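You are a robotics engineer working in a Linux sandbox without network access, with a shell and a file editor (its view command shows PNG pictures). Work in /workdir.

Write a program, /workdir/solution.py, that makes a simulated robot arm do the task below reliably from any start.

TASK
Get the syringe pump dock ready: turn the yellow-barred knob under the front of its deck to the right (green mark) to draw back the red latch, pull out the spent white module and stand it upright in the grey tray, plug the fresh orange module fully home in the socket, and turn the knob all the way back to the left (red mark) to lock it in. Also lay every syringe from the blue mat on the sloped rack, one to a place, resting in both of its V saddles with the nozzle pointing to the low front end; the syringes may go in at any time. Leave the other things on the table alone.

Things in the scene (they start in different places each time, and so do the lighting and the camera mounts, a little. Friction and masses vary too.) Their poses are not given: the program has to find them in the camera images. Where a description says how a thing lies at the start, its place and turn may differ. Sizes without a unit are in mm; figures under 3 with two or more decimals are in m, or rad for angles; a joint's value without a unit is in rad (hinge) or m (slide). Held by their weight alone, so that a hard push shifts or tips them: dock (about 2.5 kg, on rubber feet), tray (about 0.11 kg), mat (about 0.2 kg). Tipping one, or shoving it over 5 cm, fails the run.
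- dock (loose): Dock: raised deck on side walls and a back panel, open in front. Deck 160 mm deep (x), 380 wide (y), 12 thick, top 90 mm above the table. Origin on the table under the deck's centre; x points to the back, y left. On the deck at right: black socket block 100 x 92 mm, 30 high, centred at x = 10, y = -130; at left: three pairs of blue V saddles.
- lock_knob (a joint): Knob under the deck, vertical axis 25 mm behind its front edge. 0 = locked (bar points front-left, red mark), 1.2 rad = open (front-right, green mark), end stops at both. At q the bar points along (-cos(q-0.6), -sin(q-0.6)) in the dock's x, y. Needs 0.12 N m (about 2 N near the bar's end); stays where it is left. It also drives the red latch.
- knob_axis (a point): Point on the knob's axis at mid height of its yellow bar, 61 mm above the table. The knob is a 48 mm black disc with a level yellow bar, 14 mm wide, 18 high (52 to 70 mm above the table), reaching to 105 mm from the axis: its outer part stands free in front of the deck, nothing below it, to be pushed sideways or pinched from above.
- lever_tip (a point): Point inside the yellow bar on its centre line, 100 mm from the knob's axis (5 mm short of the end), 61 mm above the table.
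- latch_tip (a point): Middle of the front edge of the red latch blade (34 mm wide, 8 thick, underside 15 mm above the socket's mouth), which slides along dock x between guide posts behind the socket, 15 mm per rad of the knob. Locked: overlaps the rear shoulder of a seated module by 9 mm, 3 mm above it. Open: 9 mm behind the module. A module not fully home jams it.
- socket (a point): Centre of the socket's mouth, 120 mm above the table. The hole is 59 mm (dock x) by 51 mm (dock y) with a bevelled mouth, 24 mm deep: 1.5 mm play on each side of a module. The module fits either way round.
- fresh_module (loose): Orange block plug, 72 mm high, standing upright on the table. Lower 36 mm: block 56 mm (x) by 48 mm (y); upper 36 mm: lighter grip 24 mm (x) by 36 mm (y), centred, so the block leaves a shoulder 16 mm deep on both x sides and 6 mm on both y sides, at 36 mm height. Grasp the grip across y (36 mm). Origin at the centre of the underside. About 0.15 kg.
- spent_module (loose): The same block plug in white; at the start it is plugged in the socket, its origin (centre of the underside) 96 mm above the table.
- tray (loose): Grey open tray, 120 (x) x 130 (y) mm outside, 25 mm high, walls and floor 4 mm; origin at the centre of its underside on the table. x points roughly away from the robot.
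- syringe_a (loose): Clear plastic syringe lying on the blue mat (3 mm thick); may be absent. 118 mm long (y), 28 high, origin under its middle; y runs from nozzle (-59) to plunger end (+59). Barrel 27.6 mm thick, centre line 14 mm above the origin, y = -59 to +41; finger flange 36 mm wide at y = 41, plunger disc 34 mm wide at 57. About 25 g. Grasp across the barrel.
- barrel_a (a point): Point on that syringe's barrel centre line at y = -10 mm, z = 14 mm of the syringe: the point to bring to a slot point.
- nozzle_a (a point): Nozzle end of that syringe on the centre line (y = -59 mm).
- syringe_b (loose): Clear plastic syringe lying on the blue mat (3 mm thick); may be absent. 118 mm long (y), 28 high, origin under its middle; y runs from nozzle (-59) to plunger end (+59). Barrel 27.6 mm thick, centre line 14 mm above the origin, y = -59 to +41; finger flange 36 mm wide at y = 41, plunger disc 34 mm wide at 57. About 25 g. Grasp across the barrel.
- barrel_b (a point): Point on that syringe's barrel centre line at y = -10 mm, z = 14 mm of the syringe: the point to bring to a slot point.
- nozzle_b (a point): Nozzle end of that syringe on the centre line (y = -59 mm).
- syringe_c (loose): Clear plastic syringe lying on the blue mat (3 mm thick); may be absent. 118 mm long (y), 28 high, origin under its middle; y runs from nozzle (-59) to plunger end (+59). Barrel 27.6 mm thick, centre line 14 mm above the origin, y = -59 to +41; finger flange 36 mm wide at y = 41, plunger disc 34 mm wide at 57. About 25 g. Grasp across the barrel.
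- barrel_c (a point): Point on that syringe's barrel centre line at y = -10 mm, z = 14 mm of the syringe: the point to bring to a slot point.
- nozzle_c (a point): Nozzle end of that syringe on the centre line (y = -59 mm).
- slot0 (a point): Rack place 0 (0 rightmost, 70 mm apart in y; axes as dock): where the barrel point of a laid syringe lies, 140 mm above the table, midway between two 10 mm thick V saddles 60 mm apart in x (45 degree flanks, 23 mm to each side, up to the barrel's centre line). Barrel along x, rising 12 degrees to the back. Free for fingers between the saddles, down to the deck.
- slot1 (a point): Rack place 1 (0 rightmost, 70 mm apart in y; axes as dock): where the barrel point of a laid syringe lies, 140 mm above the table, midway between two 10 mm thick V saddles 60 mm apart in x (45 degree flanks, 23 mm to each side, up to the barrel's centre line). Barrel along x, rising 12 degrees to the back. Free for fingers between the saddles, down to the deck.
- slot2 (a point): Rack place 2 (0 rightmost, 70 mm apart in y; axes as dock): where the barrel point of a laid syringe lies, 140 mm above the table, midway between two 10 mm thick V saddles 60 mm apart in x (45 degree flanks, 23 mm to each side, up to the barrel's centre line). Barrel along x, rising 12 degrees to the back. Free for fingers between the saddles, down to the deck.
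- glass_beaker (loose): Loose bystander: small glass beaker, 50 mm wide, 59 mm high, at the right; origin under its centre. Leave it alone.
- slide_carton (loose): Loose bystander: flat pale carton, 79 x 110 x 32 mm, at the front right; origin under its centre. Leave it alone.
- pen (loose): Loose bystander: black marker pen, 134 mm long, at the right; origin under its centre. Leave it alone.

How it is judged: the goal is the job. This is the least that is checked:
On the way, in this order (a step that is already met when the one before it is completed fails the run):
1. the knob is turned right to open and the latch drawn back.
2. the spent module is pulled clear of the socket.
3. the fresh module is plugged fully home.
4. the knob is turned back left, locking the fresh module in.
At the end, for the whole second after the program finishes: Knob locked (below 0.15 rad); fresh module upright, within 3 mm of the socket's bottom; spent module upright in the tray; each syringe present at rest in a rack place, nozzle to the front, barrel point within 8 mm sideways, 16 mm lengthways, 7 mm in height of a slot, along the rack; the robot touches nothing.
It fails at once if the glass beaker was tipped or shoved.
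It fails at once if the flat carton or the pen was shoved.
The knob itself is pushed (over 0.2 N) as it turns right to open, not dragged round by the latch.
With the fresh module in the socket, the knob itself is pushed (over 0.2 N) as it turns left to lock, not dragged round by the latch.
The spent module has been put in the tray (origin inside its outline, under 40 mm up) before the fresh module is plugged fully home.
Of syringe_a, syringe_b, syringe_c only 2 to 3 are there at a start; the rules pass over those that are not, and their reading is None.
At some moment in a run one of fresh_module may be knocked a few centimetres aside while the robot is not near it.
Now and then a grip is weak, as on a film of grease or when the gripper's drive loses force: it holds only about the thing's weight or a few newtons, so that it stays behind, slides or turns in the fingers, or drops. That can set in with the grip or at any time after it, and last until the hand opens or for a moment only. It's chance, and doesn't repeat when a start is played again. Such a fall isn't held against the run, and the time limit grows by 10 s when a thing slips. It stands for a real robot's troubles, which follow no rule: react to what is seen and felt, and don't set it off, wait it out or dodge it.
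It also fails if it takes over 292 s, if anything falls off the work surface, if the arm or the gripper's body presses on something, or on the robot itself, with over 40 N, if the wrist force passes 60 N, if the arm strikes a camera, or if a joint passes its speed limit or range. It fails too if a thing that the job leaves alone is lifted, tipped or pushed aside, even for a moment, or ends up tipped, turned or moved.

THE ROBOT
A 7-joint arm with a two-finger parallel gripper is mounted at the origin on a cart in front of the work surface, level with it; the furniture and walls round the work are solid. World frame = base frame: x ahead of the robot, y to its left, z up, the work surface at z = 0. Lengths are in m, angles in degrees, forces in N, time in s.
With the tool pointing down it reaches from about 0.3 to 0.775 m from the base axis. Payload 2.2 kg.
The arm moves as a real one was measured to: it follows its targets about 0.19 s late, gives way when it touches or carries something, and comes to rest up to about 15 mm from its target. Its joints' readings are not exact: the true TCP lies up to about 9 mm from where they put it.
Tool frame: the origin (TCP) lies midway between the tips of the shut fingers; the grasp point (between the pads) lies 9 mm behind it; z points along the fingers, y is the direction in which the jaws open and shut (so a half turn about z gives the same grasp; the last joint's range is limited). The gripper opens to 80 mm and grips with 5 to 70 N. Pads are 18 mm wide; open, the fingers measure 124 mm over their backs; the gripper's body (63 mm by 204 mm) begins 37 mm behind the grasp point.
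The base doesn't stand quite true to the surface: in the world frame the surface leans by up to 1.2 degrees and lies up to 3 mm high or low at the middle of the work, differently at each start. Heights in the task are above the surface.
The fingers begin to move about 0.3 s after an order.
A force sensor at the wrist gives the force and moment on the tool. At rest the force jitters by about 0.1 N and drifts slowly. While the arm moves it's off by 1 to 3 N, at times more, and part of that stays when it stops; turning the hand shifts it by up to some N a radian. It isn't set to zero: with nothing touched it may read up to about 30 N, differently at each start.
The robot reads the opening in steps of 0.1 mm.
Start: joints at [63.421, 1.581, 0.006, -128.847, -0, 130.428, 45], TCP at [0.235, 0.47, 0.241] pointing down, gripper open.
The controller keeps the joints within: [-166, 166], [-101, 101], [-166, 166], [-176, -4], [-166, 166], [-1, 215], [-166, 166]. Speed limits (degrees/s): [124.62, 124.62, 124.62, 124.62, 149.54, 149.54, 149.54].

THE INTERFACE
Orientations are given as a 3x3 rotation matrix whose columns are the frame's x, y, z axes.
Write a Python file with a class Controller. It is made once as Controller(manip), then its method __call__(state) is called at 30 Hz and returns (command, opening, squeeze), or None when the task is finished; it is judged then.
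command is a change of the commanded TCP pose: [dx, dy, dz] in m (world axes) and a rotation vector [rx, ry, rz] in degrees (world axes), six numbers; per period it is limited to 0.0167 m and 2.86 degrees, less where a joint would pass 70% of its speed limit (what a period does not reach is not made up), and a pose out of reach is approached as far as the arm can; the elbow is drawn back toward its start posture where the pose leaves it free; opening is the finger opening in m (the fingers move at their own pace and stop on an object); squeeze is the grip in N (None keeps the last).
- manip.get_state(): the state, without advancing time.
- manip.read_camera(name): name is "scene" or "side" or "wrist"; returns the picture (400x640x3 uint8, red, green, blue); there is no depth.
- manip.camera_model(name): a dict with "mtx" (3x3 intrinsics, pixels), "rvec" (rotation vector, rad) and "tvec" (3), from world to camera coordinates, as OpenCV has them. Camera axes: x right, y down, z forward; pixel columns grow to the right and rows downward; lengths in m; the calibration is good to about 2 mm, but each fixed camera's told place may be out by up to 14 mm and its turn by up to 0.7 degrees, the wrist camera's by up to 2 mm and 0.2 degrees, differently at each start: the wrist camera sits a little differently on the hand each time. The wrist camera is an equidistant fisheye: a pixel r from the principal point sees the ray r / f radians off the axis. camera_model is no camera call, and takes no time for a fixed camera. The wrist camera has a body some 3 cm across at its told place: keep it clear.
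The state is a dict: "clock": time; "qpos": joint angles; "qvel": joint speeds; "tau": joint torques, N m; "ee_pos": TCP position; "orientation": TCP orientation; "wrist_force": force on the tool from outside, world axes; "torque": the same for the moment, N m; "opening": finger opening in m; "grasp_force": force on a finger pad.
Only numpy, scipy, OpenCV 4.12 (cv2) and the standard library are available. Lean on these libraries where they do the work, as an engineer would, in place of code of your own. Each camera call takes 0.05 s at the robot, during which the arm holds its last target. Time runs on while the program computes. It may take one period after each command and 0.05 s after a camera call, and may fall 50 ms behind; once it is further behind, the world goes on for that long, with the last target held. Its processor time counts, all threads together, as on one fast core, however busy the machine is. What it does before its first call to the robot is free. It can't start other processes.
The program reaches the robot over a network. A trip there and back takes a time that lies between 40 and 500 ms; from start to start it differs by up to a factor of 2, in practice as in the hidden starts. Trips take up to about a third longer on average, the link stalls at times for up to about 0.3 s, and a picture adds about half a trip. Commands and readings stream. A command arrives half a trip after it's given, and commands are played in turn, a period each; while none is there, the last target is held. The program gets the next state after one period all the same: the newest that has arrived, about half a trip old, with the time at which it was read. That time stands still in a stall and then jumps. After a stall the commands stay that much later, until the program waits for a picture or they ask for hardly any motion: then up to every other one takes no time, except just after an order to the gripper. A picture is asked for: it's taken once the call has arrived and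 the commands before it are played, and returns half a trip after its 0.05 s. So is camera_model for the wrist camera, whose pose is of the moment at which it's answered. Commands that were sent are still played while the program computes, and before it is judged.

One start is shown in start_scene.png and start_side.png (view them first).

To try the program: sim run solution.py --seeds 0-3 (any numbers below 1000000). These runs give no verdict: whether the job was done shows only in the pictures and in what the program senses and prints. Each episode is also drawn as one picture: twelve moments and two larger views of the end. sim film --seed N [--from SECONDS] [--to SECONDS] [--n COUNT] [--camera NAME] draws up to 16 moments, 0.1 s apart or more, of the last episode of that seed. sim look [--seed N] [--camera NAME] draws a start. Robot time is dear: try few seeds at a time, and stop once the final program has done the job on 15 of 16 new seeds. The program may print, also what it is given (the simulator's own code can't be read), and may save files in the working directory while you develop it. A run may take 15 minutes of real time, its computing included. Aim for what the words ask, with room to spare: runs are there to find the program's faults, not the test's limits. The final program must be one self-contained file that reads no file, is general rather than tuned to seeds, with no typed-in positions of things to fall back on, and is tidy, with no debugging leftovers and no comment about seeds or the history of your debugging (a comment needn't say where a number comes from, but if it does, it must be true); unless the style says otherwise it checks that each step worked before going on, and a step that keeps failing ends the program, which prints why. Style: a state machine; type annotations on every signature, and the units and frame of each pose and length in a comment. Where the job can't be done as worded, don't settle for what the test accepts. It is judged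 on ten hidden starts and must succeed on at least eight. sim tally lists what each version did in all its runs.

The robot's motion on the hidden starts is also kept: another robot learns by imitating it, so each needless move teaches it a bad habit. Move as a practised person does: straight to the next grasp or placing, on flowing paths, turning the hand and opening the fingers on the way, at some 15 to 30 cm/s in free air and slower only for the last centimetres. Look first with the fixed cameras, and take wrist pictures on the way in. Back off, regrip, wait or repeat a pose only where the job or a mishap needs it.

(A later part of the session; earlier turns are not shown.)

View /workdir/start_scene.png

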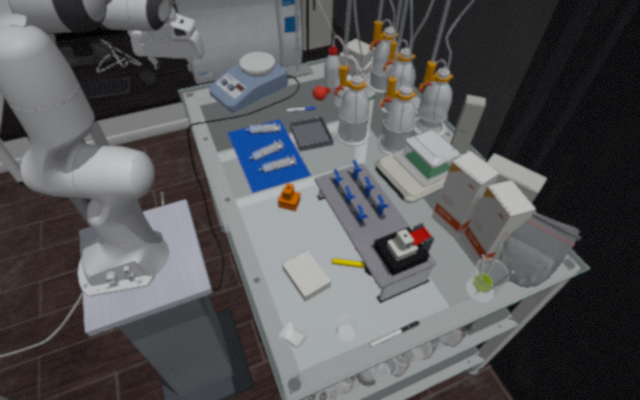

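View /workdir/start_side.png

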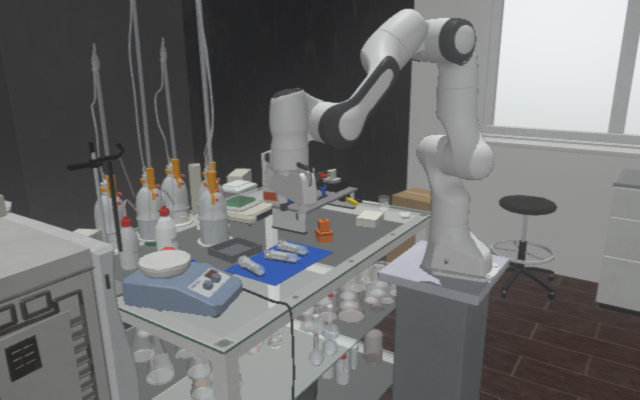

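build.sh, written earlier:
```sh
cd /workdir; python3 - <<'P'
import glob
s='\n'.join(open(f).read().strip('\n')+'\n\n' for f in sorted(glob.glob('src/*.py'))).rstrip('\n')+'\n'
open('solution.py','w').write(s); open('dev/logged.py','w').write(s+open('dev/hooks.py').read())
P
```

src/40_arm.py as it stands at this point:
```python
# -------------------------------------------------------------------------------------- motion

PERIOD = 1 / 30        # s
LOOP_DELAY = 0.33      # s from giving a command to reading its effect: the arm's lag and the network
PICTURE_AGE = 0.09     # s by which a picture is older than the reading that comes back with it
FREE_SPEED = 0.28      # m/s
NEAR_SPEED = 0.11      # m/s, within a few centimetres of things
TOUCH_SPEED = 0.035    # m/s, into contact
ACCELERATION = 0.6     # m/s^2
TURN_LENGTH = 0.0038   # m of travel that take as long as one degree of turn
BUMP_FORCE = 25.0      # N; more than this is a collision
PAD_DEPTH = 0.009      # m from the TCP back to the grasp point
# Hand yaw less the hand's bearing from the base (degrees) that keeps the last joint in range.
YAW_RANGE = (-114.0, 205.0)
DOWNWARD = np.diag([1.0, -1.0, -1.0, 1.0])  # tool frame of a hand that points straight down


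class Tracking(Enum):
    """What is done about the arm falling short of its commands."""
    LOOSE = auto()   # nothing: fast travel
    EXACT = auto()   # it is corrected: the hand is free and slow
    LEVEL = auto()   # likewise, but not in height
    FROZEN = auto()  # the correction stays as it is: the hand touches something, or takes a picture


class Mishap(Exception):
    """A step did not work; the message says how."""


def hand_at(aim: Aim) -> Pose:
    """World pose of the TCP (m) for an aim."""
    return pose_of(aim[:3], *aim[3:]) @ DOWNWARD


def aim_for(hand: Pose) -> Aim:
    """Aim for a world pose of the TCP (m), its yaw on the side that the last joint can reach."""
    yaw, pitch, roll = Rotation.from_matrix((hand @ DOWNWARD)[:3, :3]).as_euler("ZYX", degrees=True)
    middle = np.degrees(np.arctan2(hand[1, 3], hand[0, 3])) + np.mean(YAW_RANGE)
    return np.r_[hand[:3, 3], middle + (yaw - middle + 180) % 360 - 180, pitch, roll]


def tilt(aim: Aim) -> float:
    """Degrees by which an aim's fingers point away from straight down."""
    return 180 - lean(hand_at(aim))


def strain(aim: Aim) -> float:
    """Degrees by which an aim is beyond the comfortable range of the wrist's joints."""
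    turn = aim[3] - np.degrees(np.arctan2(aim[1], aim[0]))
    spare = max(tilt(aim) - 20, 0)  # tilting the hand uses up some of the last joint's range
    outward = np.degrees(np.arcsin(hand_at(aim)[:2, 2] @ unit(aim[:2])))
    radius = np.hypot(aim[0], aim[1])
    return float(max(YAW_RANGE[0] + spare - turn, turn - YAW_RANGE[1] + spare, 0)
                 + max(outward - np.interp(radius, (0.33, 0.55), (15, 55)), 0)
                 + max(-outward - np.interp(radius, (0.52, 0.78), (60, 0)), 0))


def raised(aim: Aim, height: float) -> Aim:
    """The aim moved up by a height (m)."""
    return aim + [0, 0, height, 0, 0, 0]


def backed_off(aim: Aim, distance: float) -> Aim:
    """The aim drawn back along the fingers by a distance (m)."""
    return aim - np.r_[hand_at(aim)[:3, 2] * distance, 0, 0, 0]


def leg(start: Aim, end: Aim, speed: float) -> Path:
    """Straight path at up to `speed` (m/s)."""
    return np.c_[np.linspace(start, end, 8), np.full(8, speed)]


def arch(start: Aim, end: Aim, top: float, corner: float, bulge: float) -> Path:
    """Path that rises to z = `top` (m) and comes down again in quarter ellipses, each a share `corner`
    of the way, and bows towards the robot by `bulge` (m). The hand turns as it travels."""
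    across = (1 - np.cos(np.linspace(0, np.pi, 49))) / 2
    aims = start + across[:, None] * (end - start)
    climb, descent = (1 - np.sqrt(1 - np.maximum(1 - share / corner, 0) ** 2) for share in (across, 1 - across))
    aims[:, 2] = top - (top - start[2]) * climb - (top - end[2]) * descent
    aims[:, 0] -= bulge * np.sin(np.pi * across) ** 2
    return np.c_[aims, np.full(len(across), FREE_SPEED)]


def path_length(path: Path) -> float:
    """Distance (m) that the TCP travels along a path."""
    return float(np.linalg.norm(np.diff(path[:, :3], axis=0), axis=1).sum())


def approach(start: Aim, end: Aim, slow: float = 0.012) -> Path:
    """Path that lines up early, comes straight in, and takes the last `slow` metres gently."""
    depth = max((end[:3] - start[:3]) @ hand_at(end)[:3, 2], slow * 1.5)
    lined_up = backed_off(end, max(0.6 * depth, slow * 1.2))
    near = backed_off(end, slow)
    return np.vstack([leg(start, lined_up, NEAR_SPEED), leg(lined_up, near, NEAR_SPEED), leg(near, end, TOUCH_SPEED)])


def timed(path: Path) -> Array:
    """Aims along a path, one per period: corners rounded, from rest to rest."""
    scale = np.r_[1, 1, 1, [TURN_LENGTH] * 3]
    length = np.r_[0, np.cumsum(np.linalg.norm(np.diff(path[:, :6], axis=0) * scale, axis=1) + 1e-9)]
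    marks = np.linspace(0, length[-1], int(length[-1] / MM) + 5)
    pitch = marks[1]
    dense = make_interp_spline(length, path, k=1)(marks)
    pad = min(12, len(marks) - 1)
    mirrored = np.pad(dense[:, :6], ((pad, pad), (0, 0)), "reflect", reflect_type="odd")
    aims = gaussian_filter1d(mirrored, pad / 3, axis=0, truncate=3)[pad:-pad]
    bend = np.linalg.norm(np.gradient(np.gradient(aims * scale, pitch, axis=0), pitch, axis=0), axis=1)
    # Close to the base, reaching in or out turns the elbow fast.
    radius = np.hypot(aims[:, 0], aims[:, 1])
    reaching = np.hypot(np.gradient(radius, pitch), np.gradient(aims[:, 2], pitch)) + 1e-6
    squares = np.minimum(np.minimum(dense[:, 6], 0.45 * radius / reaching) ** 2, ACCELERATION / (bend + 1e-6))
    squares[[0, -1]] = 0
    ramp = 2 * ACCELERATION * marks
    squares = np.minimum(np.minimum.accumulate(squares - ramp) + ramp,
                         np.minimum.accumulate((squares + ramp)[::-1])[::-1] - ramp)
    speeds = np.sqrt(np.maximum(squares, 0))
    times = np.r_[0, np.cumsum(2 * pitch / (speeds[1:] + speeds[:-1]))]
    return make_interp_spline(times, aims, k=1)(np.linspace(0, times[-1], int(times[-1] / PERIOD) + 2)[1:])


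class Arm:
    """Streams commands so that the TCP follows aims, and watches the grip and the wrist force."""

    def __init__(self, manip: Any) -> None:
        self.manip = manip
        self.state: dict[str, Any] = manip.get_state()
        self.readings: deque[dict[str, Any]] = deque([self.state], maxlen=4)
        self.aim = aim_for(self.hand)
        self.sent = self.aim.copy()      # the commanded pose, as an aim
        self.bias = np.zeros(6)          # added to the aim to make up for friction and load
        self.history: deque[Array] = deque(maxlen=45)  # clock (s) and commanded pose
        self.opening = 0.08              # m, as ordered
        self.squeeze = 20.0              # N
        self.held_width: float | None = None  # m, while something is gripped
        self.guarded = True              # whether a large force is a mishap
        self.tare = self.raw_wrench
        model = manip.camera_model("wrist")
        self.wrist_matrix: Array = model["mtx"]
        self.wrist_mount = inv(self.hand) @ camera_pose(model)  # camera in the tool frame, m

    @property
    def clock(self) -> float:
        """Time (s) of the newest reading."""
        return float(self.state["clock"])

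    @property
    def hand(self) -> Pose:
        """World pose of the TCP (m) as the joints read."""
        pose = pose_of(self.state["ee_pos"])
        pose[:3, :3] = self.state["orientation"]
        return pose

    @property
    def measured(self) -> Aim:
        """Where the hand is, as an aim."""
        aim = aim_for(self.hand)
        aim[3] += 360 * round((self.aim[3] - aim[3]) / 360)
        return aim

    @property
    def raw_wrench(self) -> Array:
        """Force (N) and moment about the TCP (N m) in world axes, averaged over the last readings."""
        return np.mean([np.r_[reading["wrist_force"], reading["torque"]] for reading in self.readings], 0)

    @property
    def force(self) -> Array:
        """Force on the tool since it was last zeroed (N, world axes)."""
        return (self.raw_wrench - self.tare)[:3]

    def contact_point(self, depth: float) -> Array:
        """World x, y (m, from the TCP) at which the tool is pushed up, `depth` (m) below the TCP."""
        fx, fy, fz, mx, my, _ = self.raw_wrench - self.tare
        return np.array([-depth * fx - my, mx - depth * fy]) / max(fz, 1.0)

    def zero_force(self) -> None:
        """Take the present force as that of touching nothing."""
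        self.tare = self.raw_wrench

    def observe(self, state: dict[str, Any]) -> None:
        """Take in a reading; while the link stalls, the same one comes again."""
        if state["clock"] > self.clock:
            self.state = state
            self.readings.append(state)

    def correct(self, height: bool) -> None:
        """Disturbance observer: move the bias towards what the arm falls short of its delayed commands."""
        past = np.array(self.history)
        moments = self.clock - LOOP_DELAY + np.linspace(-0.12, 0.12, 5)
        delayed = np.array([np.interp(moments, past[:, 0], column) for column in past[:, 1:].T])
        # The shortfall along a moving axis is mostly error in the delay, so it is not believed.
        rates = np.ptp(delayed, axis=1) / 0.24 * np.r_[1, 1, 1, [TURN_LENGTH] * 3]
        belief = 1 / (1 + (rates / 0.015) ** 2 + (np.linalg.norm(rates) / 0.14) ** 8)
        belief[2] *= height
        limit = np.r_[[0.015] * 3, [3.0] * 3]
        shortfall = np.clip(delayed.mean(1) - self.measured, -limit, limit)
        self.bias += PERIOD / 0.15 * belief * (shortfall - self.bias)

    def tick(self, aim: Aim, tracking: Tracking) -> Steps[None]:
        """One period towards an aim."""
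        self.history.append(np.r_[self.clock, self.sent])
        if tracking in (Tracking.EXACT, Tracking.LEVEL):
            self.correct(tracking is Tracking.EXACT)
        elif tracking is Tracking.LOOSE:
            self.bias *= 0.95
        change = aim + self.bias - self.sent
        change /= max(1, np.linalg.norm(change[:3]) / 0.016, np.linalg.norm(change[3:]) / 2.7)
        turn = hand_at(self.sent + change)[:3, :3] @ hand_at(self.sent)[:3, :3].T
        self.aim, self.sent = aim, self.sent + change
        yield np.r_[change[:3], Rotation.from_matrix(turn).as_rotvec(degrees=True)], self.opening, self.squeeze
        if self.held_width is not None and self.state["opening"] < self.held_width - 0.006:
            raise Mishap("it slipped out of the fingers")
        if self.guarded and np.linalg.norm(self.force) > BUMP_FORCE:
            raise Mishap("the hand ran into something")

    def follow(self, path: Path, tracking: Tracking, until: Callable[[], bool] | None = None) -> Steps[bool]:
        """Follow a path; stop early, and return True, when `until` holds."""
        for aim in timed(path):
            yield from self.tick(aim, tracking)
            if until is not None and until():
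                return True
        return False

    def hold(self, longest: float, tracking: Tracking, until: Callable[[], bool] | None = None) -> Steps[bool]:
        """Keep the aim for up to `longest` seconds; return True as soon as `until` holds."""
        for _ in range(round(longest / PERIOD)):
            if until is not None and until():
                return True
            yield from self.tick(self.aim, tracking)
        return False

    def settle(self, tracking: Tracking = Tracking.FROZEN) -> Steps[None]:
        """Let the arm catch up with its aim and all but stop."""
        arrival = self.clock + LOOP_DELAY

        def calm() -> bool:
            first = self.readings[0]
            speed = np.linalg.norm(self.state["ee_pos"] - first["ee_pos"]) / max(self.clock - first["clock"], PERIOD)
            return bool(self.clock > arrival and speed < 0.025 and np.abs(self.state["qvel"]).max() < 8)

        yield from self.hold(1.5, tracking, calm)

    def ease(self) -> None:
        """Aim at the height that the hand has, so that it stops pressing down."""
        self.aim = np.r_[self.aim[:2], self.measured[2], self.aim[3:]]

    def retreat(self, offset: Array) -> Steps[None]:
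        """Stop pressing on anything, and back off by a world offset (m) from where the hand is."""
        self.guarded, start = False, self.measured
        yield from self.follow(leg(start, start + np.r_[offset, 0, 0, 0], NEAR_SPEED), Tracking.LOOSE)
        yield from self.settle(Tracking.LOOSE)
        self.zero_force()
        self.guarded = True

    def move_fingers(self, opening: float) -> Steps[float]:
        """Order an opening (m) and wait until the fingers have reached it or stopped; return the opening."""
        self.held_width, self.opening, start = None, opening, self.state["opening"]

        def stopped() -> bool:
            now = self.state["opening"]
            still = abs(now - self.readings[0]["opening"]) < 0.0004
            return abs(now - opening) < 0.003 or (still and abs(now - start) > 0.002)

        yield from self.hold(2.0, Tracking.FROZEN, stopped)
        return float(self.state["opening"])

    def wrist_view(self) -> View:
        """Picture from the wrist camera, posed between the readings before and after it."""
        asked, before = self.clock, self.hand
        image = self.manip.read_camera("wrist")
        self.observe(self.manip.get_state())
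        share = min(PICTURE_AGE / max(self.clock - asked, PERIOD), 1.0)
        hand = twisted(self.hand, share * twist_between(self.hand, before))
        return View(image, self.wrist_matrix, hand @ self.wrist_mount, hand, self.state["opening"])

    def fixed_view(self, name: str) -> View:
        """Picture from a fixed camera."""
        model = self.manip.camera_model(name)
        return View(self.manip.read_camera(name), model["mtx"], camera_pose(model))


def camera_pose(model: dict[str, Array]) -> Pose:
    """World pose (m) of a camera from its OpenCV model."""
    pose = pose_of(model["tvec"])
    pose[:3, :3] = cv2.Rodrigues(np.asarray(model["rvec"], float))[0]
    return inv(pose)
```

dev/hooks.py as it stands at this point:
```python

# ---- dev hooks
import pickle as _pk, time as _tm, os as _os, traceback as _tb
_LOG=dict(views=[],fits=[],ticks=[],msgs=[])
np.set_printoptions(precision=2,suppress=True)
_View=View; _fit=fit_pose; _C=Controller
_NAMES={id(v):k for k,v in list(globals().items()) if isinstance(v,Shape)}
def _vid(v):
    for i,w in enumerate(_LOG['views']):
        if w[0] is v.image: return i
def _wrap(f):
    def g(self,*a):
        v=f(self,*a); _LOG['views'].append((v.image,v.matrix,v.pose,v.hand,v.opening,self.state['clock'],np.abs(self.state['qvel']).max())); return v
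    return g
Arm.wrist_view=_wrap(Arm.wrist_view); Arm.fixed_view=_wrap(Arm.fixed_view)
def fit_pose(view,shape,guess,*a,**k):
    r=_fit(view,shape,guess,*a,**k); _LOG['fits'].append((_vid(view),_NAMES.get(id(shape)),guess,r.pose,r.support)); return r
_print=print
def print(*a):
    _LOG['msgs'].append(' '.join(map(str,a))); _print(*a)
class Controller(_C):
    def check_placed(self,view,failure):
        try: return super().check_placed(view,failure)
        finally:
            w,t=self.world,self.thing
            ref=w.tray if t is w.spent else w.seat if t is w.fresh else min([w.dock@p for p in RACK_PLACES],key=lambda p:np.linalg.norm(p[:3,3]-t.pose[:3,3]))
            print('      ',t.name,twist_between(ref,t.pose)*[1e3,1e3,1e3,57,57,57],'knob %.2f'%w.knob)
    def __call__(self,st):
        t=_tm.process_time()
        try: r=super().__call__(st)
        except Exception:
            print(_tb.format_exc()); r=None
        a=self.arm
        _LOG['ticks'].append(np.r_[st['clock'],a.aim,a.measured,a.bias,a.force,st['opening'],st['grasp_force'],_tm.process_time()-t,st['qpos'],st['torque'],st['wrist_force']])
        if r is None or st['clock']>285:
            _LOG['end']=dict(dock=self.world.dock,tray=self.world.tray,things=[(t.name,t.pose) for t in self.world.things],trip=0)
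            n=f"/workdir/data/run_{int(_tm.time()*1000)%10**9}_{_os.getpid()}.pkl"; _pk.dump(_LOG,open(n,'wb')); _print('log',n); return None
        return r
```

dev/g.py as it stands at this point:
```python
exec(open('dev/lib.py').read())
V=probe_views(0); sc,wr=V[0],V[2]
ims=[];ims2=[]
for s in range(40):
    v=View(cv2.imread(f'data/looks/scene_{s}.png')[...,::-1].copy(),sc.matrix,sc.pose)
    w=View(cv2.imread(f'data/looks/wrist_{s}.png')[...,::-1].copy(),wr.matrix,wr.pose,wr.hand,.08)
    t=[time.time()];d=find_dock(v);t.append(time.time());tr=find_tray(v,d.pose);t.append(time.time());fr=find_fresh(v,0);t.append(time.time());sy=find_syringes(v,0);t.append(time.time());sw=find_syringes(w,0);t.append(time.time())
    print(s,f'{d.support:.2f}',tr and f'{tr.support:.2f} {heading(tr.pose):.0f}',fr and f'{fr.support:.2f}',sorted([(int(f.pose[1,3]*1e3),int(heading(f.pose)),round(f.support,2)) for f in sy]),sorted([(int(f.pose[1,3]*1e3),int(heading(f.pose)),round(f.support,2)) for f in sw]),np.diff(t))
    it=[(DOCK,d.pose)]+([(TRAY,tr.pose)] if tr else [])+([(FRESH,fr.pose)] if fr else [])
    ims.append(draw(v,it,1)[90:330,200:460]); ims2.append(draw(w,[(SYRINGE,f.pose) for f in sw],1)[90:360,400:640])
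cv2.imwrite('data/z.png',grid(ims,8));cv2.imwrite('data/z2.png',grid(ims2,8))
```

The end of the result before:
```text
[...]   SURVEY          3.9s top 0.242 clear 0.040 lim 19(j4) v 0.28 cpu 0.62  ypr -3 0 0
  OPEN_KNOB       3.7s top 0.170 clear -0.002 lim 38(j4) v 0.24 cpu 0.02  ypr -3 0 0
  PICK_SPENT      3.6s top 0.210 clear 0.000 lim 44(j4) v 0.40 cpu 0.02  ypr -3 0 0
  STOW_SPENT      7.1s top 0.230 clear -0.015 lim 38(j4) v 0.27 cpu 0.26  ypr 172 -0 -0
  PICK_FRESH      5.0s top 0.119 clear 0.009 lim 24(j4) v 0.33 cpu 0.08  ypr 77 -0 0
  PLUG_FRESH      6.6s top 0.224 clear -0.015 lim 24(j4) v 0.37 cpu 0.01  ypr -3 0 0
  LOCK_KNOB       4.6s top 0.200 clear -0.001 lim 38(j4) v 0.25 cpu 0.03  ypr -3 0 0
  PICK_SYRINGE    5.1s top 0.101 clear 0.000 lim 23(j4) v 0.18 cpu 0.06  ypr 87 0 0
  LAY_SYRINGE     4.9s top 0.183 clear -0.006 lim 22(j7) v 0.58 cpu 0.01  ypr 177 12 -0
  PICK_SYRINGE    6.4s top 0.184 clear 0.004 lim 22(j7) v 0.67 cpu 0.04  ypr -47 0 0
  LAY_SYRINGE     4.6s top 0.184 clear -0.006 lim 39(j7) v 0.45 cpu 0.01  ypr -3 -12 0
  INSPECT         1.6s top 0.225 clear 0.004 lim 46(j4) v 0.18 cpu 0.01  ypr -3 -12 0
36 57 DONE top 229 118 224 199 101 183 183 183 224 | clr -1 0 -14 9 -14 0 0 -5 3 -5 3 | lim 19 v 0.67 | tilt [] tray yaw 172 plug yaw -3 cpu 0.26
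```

```bash
cd /workdir; python3 - <<'E'
exec(open('dev/edit.py').read())
sub('src/40_arm.py',[
(("    # Close to the base, reaching","    squares[[0, -1]]"),'''    # Joints set limits too: reaching in or out near the base turns the elbow fast, and the last
    # joint has to undo the swing of the base as well as turn the hand.
    radius, bearing = np.hypot(aims[:, 0], aims[:, 1]), np.degrees(np.arctan2(aims[:, 1], aims[:, 0]))
    reaching = np.hypot(np.gradient(radius, pitch), np.gradient(aims[:, 2], pitch)) + 1e-6
    twisting = np.abs(np.gradient(aims[:, 3] - bearing, pitch)) + 1e-6
    squares = np.min([dense[:, 6], 0.5 * radius / reaching, 78 / twisting, np.sqrt(ACCELERATION / (bend + 1e-6))], 0) ** 2
'''),
("        yield from self.hold(1.5, tracking, calm)\n","""        yield from self.hold(1.5, tracking, calm)
        # What the controller could not reach in a period is not made up, so take up any such loss.
        lost = np.abs(self.sent - self.measured) > np.r_[[0.016] * 3, [4.0] * 3]
        self.sent = np.where(lost, self.measured, self.sent)
"""),
])
sub('dev/hooks.py',[("st['clock']>285","st['clock']>float(open('/workdir/dev/limit').read()) if len(_LOG['ticks'])%60==0 else r is None"),("if r is None or st","if (r is None or st"),("else r is None:","else r is None:"),(".read()) if",".read())) if")])
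E
echo 125 > dev/limit; grep -n "limit')" dev/hooks.py; sh build.sh; time sim run dev/logged.py --seeds 2-4
```

```text
35:        if (r is None or st['clock']>float(open('/workdir/dev/limit').read())) if len(_LOG['ticks'])%60==0 else r is None:
seed 2: ran (77.68 s, 1.16 s of it while the program computed)
  peaks (forces smoothed over 0.04 s; joint_speed as a share of its limit): {'wrist_N': 10.64, 'joint_speed': 0.4}
  printed:
      0.0 s  SURVEY
      4.7 s  OPEN_KNOB
      7.7 s  PICK_SPENT
     11.6 s  STOW_SPENT
           spent module [ -6.92   1.03   8.35   2.32  -2.22 177.47] knob 1.19
     18.7 s  PICK_FRESH
     23.8 s  PLUG_FRESH
           fresh module [-0.74 -0.48  0.21  0.3   0.61  0.06] knob 1.19
     31.3 s  LOCK_KNOB
     35.6 s  PICK_SYRINGE
     40.7 s  LAY_SYRINGE
           syringe 1 [ 0.03  0.26  0.95  0.99 -1.5  -0.42] knob -0.02
     45.4 s  PICK_SYRINGE
     51.9 s  LAY_SYRINGE
           syringe 3 [ 0.81  0.18  1.2   0.22 -0.97 -0.42] knob -0.02
     58.2 s  PICK_SYRINGE
     64.3 s  LAY_SYRINGE
     65.0 s  syringe 2: it slipped out of the fingers
     65.0 s  RECOVER
     65.9 s  PICK_SYRINGE
     68.7 s  LAY_SYRINGE
           syringe 2 [ 0.95  0.41  1.12  8.93 -1.21 -0.54] knob -0.02
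     74.6 s  INSPECT
           syringe 1 [-0.03  0.59  1.87  0.96 -0.58  0.15] knob -0.02
           syringe 2 [ 1.03  0.22  2.44  8.52 -0.9  -0.37] knob -0.02
           syringe 3 [ 1.04  0.47  2.28  0.11 -1.02  0.11] knob -0.02
     76.0 s  DONE
    log /workdir/data/run_218232731_2808.pkl
seed 3: ran (61.71 s, 0.98 s of it while the program computed)
  peaks (forces smoothed over 0.04 s; joint_speed as a share of its limit): {'wrist_N': 11.57, 'joint_speed': 0.6}
  printed:
      0.0 s  SURVEY
      4.6 s  OPEN_KNOB
      7.6 s  PICK_SPENT
     11.5 s  STOW_SPENT
           spent module [ -6.39   0.91   4.62  -0.12   0.25 164.17] knob 1.19
     18.6 s  PICK_FRESH
     23.3 s  PLUG_FRESH
     28.9 s  fresh module: it caught on the socket's rim
     28.9 s  RECOVER
     29.6 s  PLUG_FRESH
           fresh module [ 1.5  -1.99 -0.03 -0.19  0.45 -0.11] knob 1.19
     34.3 s  LOCK_KNOB
     39.0 s  PICK_SYRINGE
     44.2 s  LAY_SYRINGE
           syringe 1 [ 1.26 -0.41  2.53  2.64 -0.85 -0.09] knob -0.02
     48.7 s  PICK_SYRINGE
     54.0 s  LAY_SYRINGE
           syringe 2 [-1.95 -0.12  2.48  2.62 -0.8  -0.12] knob -0.02
     58.8 s  INSPECT
           syringe 1 [ 1.01 -0.14  1.63  2.6  -0.63  0.44] knob -0.02
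           syringe 2 [-1.8  -0.14  2.49  2.54 -1.05 -0.15] knob -0.02
     60.2 s  DONE
    log /workdir/data/run_218177284_2814.pkl
seed 4: ran (61.48 s, 1.17 s of it while the program computed)
  peaks (forces smoothed over 0.04 s; joint_speed as a share of its limit): {'wrist_N': 11.38, 'joint_speed': 0.57}
  printed:
      0.0 s  SURVEY
      4.5 s  OPEN_KNOB
      7.3 s  PICK_SPENT
     11.1 s  STOW_SPENT
           spent module [ -5.86   1.05   3.56   0.5    0.09 164.1 ] knob 1.22
     18.1 s  PICK_FRESH
     22.6 s  PLUG_FRESH
           fresh module [-0.06 -0.57 -0.29  0.13  0.52  0.18] knob 1.22
     29.8 s  LOCK_KNOB
     33.8 s  PICK_SYRINGE
     39.9 s  LAY_SYRINGE
     40.6 s  syringe 2: it slipped out of the fingers
     40.6 s  RECOVER
     41.5 s  PICK_SYRINGE
     44.2 s  LAY_SYRINGE
           syringe 2 [ 1.62 -0.29  2.37  0.94 -0.43 -0.12] knob -0.03
     49.1 s  PICK_SYRINGE
     54.0 s  LAY_SYRINGE
           syringe 1 [ 0.79  0.03  2.27  0.93 -0.64 -0.09] knob -0.03
     58.5 s  INSPECT
           syringe 1 [ 1.03 -0.22  2.64  0.72 -0.56 -0.11] knob -0.03
           syringe 2 [ 1.25 -1.1  -0.51  1.   -1.4   0.8 ] knob -0.03
     59.8 s  DONE
    log /workdir/data/run_218188208_2812.pkl
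seed 2 drawn, picture: /workdir/pics/film_9_2.png
seed 3 drawn, picture: /workdir/pics/film_9_3.png
seed 4 drawn, picture: /workdir/pics/film_9_4.png
3 run

real	3m49.771s
user	0m0.054s
sys	0m0.018s
```

View /workdir/pics/film_9_2.png

```bash
cd /workdir; python3 dev/rv.py 218177284 22 36 | sed -n '5,22p;$p' | cut -c1-170
```

View /workdir/data/z.png

View /workdir/data/z2.png

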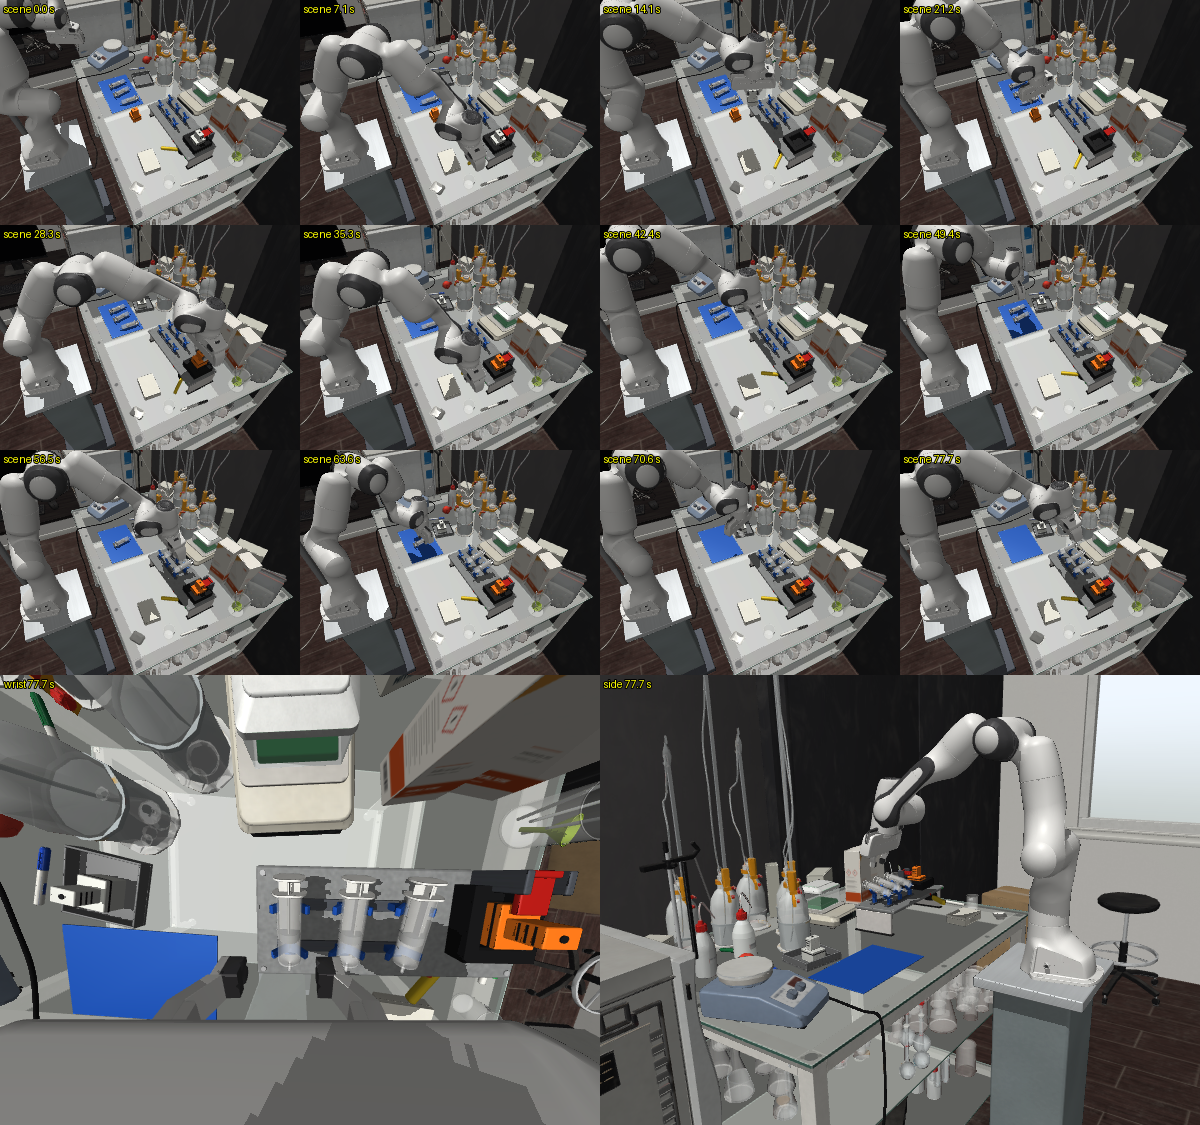

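```text
1 t=4.6 qv=7 DOCK 0.74 [ 572.36 -132.1     3.6 ] [ 1.61 -2.28  0.08] d [ 5.39 -2.75  4.24  0.27 -2.2  -0.06]
3 t=9.7 qv=1 DOCK 0.79 [ 571.29 -135.29    1.28] [ 1.6  -2.11 -0.46] d [-1.25 -3.15 -2.27 -0.54  0.17 -0.01]
3 t=9.7 qv=1 SPENT 0.88 [ 581.22 -264.2    98.38] [ 1.41 -1.96 -0.32] d [-0.11  0.1  -0.24  0.13  0.16 -0.19]
4 t=16.7 qv=5 SPENT 0.81 [616.62 283.03  65.3 ] [160.04   0.97   0.03] d [ 0.52 -0.44 -3.07  0.32 -0.79  0.06]
4 t=16.7 qv=5 TRAY 0.84 [629.76 295.93   5.1 ] [-4.82 -1.96  0.85] d [ 2.01  0.06 -1.94  0.5   0.31  2.6 ]
5 t=18.6 qv=2 SPENT 0.91 [623.32 297.32   9.51] [160.19   1.78  -1.16] d [ 1.32  1.51 -2.1   0.35  0.01  0.06]
6 t=18.6 qv=2 FRESH 0.79 [432.54 -35.32  -0.34] [85.17 -0.07 -0.16] d [ -1.09   1.49  -0.34  -0.17  -0.04 -19.73]
7 t=21.4 qv=0 FRESH 0.94 [444.38 -31.52  -1.63] [89.72  0.11 -2.3 ] d [ 6.14  3.2   2.51 -0.17 -0.28  4.53]
8 t=27.0 qv=3 FRESH 0.92 [ 575.64 -261.08  140.69] [ 2.77 -0.89 -0.55] d [ 0.65  0.85  0.57 -0.39  0.16  0.23]
8 t=27.0 qv=3 DOCK 0.84 [ 570.38 -134.48    0.15] [ 1.75 -1.93 -0.85] d [-0.93  0.84 -1.09 -0.38  0.18  0.15]
9 t=31.1 qv=0 FRESH 0.93 [ 574.46 -260.05  141.03] [ 1.7  -0.51 -0.09] d [-0.02 -0.01  0.03 -0.01  0.05 -0.03]
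9 t=31.1 qv=0 DOCK 0.85 [ 570.45 -134.64   -0.16] [ 1.73 -1.95 -0.9 ] d [ 0.06 -0.15 -0.32 -0.05 -0.02 -0.02]
10 t=34.3 qv=0 DOCK 0.91 [ 570.01 -134.06   -0.27] [ 1.91 -2.16 -1.  ] d [-0.43  0.6  -0.08 -0.1  -0.22  0.17]
10 t=34.3 qv=0 FRESH 0.86 [ 582.13 -264.01   98.36] [ 1.79 -1.71 -1.19] d [-0.01 -0.78 -0.37  0.01  0.59 -0.09]
12 t=42.2 qv=2 SYRINGE 0.84 [425.56 189.82  19.54] [-61.06  -1.51   1.94] d [ 1.13 -1.79  3.9  -0.13 -0.53  0.03]
13 t=47.0 qv=2 SYRINGE 0.90 [555.28 -62.46 189.63] [  2.27 -13.69   0.54] d [-0.26 -0.94 -1.21  0.19 -0.29  0.45]
13 t=47.0 qv=2 DOCK 0.82 [ 573.56 -131.45    3.64] [ 1.65 -2.19 -0.18] d [ 3.78  2.42  3.81  0.81 -0.02 -0.25]
14 t=48.7 qv=1 DOCK 0.83 [ 572.91 -131.31    3.38] [ 1.69 -2.06 -0.21] d [-0.66  0.16 -0.24 -0.03  0.13  0.03]
trip 0 slow ticks [(0.0, 0.65), (4.4, 0.16), (11.5, 0.36), (18.4, 0.13), (34.1, 0.09), (42.0, 0.42), (48.5, 0.1), (51.8, 0.41), (60.0, 0.11)]
```

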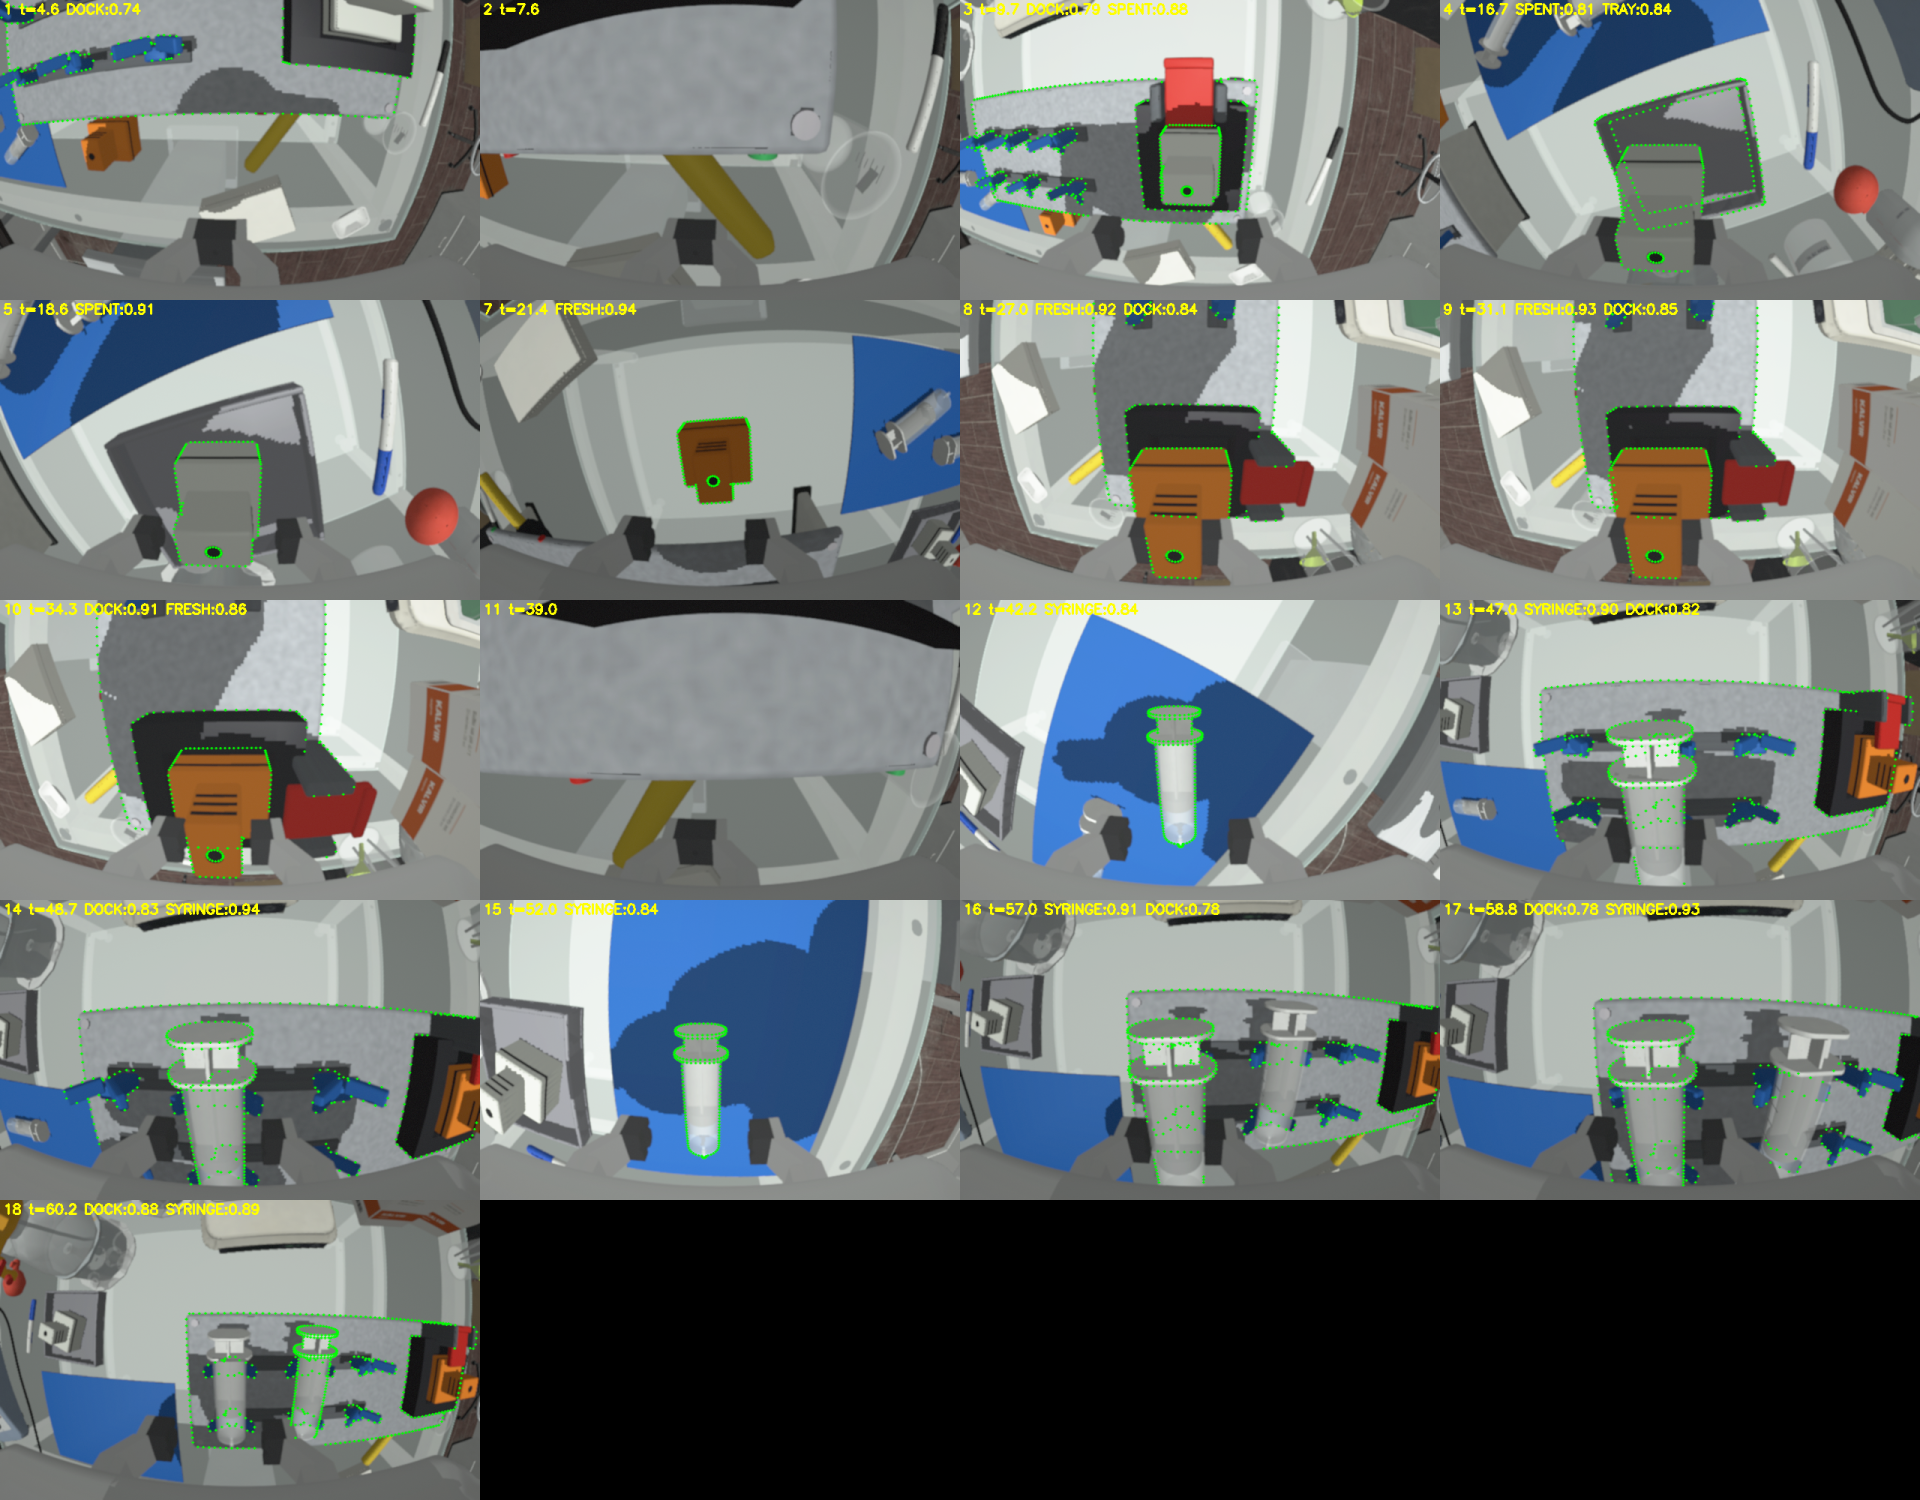

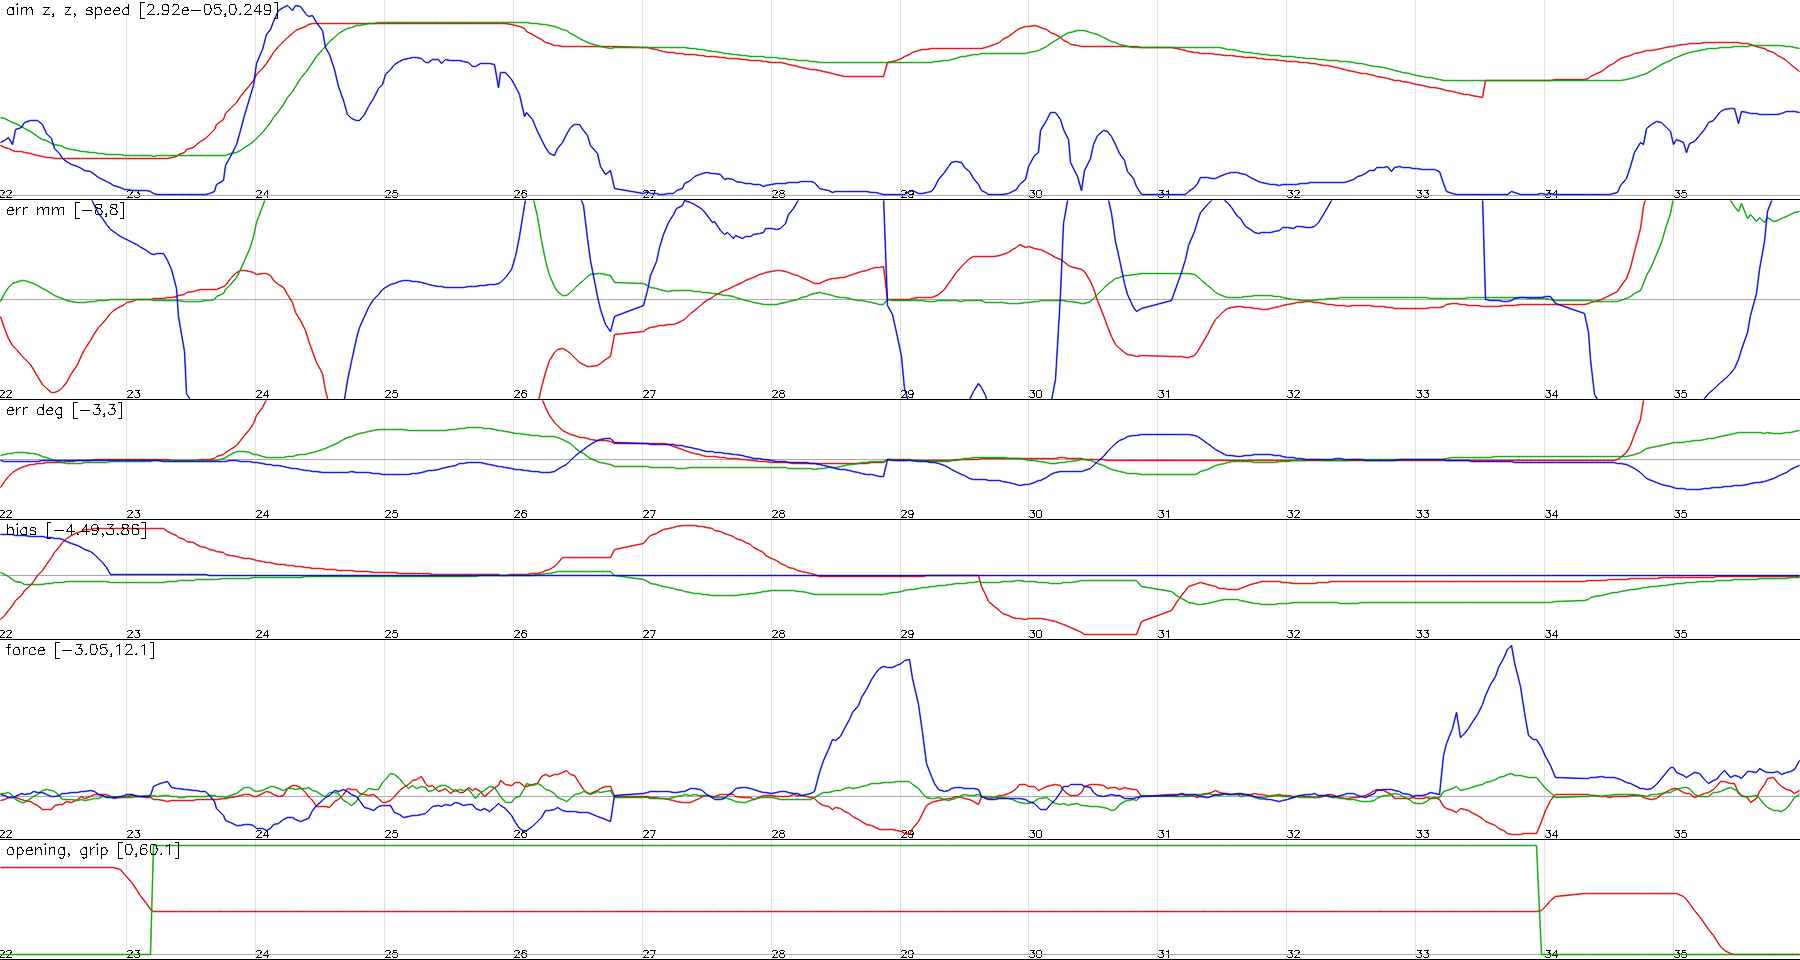

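```bash
cd /workdir; cat > dev/m.py <<'E'
exec(open('dev/lib.py').read())
sc=probe_views(0)[0]; ims=[]
for s in range(40):
    v=View(cv2.imread(f'data/looks/scene_{s}.png')[...,::-1].copy(),sc.matrix,sc.pose); D=find_dock(v).pose
    Y,X=np.meshgrid(np.arange(-90,-330,-1.),np.arange(-40,-280,-1.))
    im=sample(v.image[...,::-1].copy(),v.project(carry(D,np.stack([X,Y,0*X],-1)*MM))).astype(float)
    m=np.median(im); im=np.clip((im-m)*4+128,0,255).astype(np.uint8)
    px=lambda x,y:(int(-90-y),int(-40-x))
    cv2.rectangle(im,px(-107+10,-193+12),px(-107-10,-193-12),(0,0,255),1); cv2.line(im,px(-55,-120),px(-55-105*np.cos(.6),-120-105*np.sin(.6)),(0,200,255),2); cv2.putText(im,str(s),(200,230),0,.6,(0,0,255))
    ims.append(im)
cv2.imwrite('data/z.png',grid(ims,8))
E
python3 dev/m.py
```

View /workdir/data/z.png

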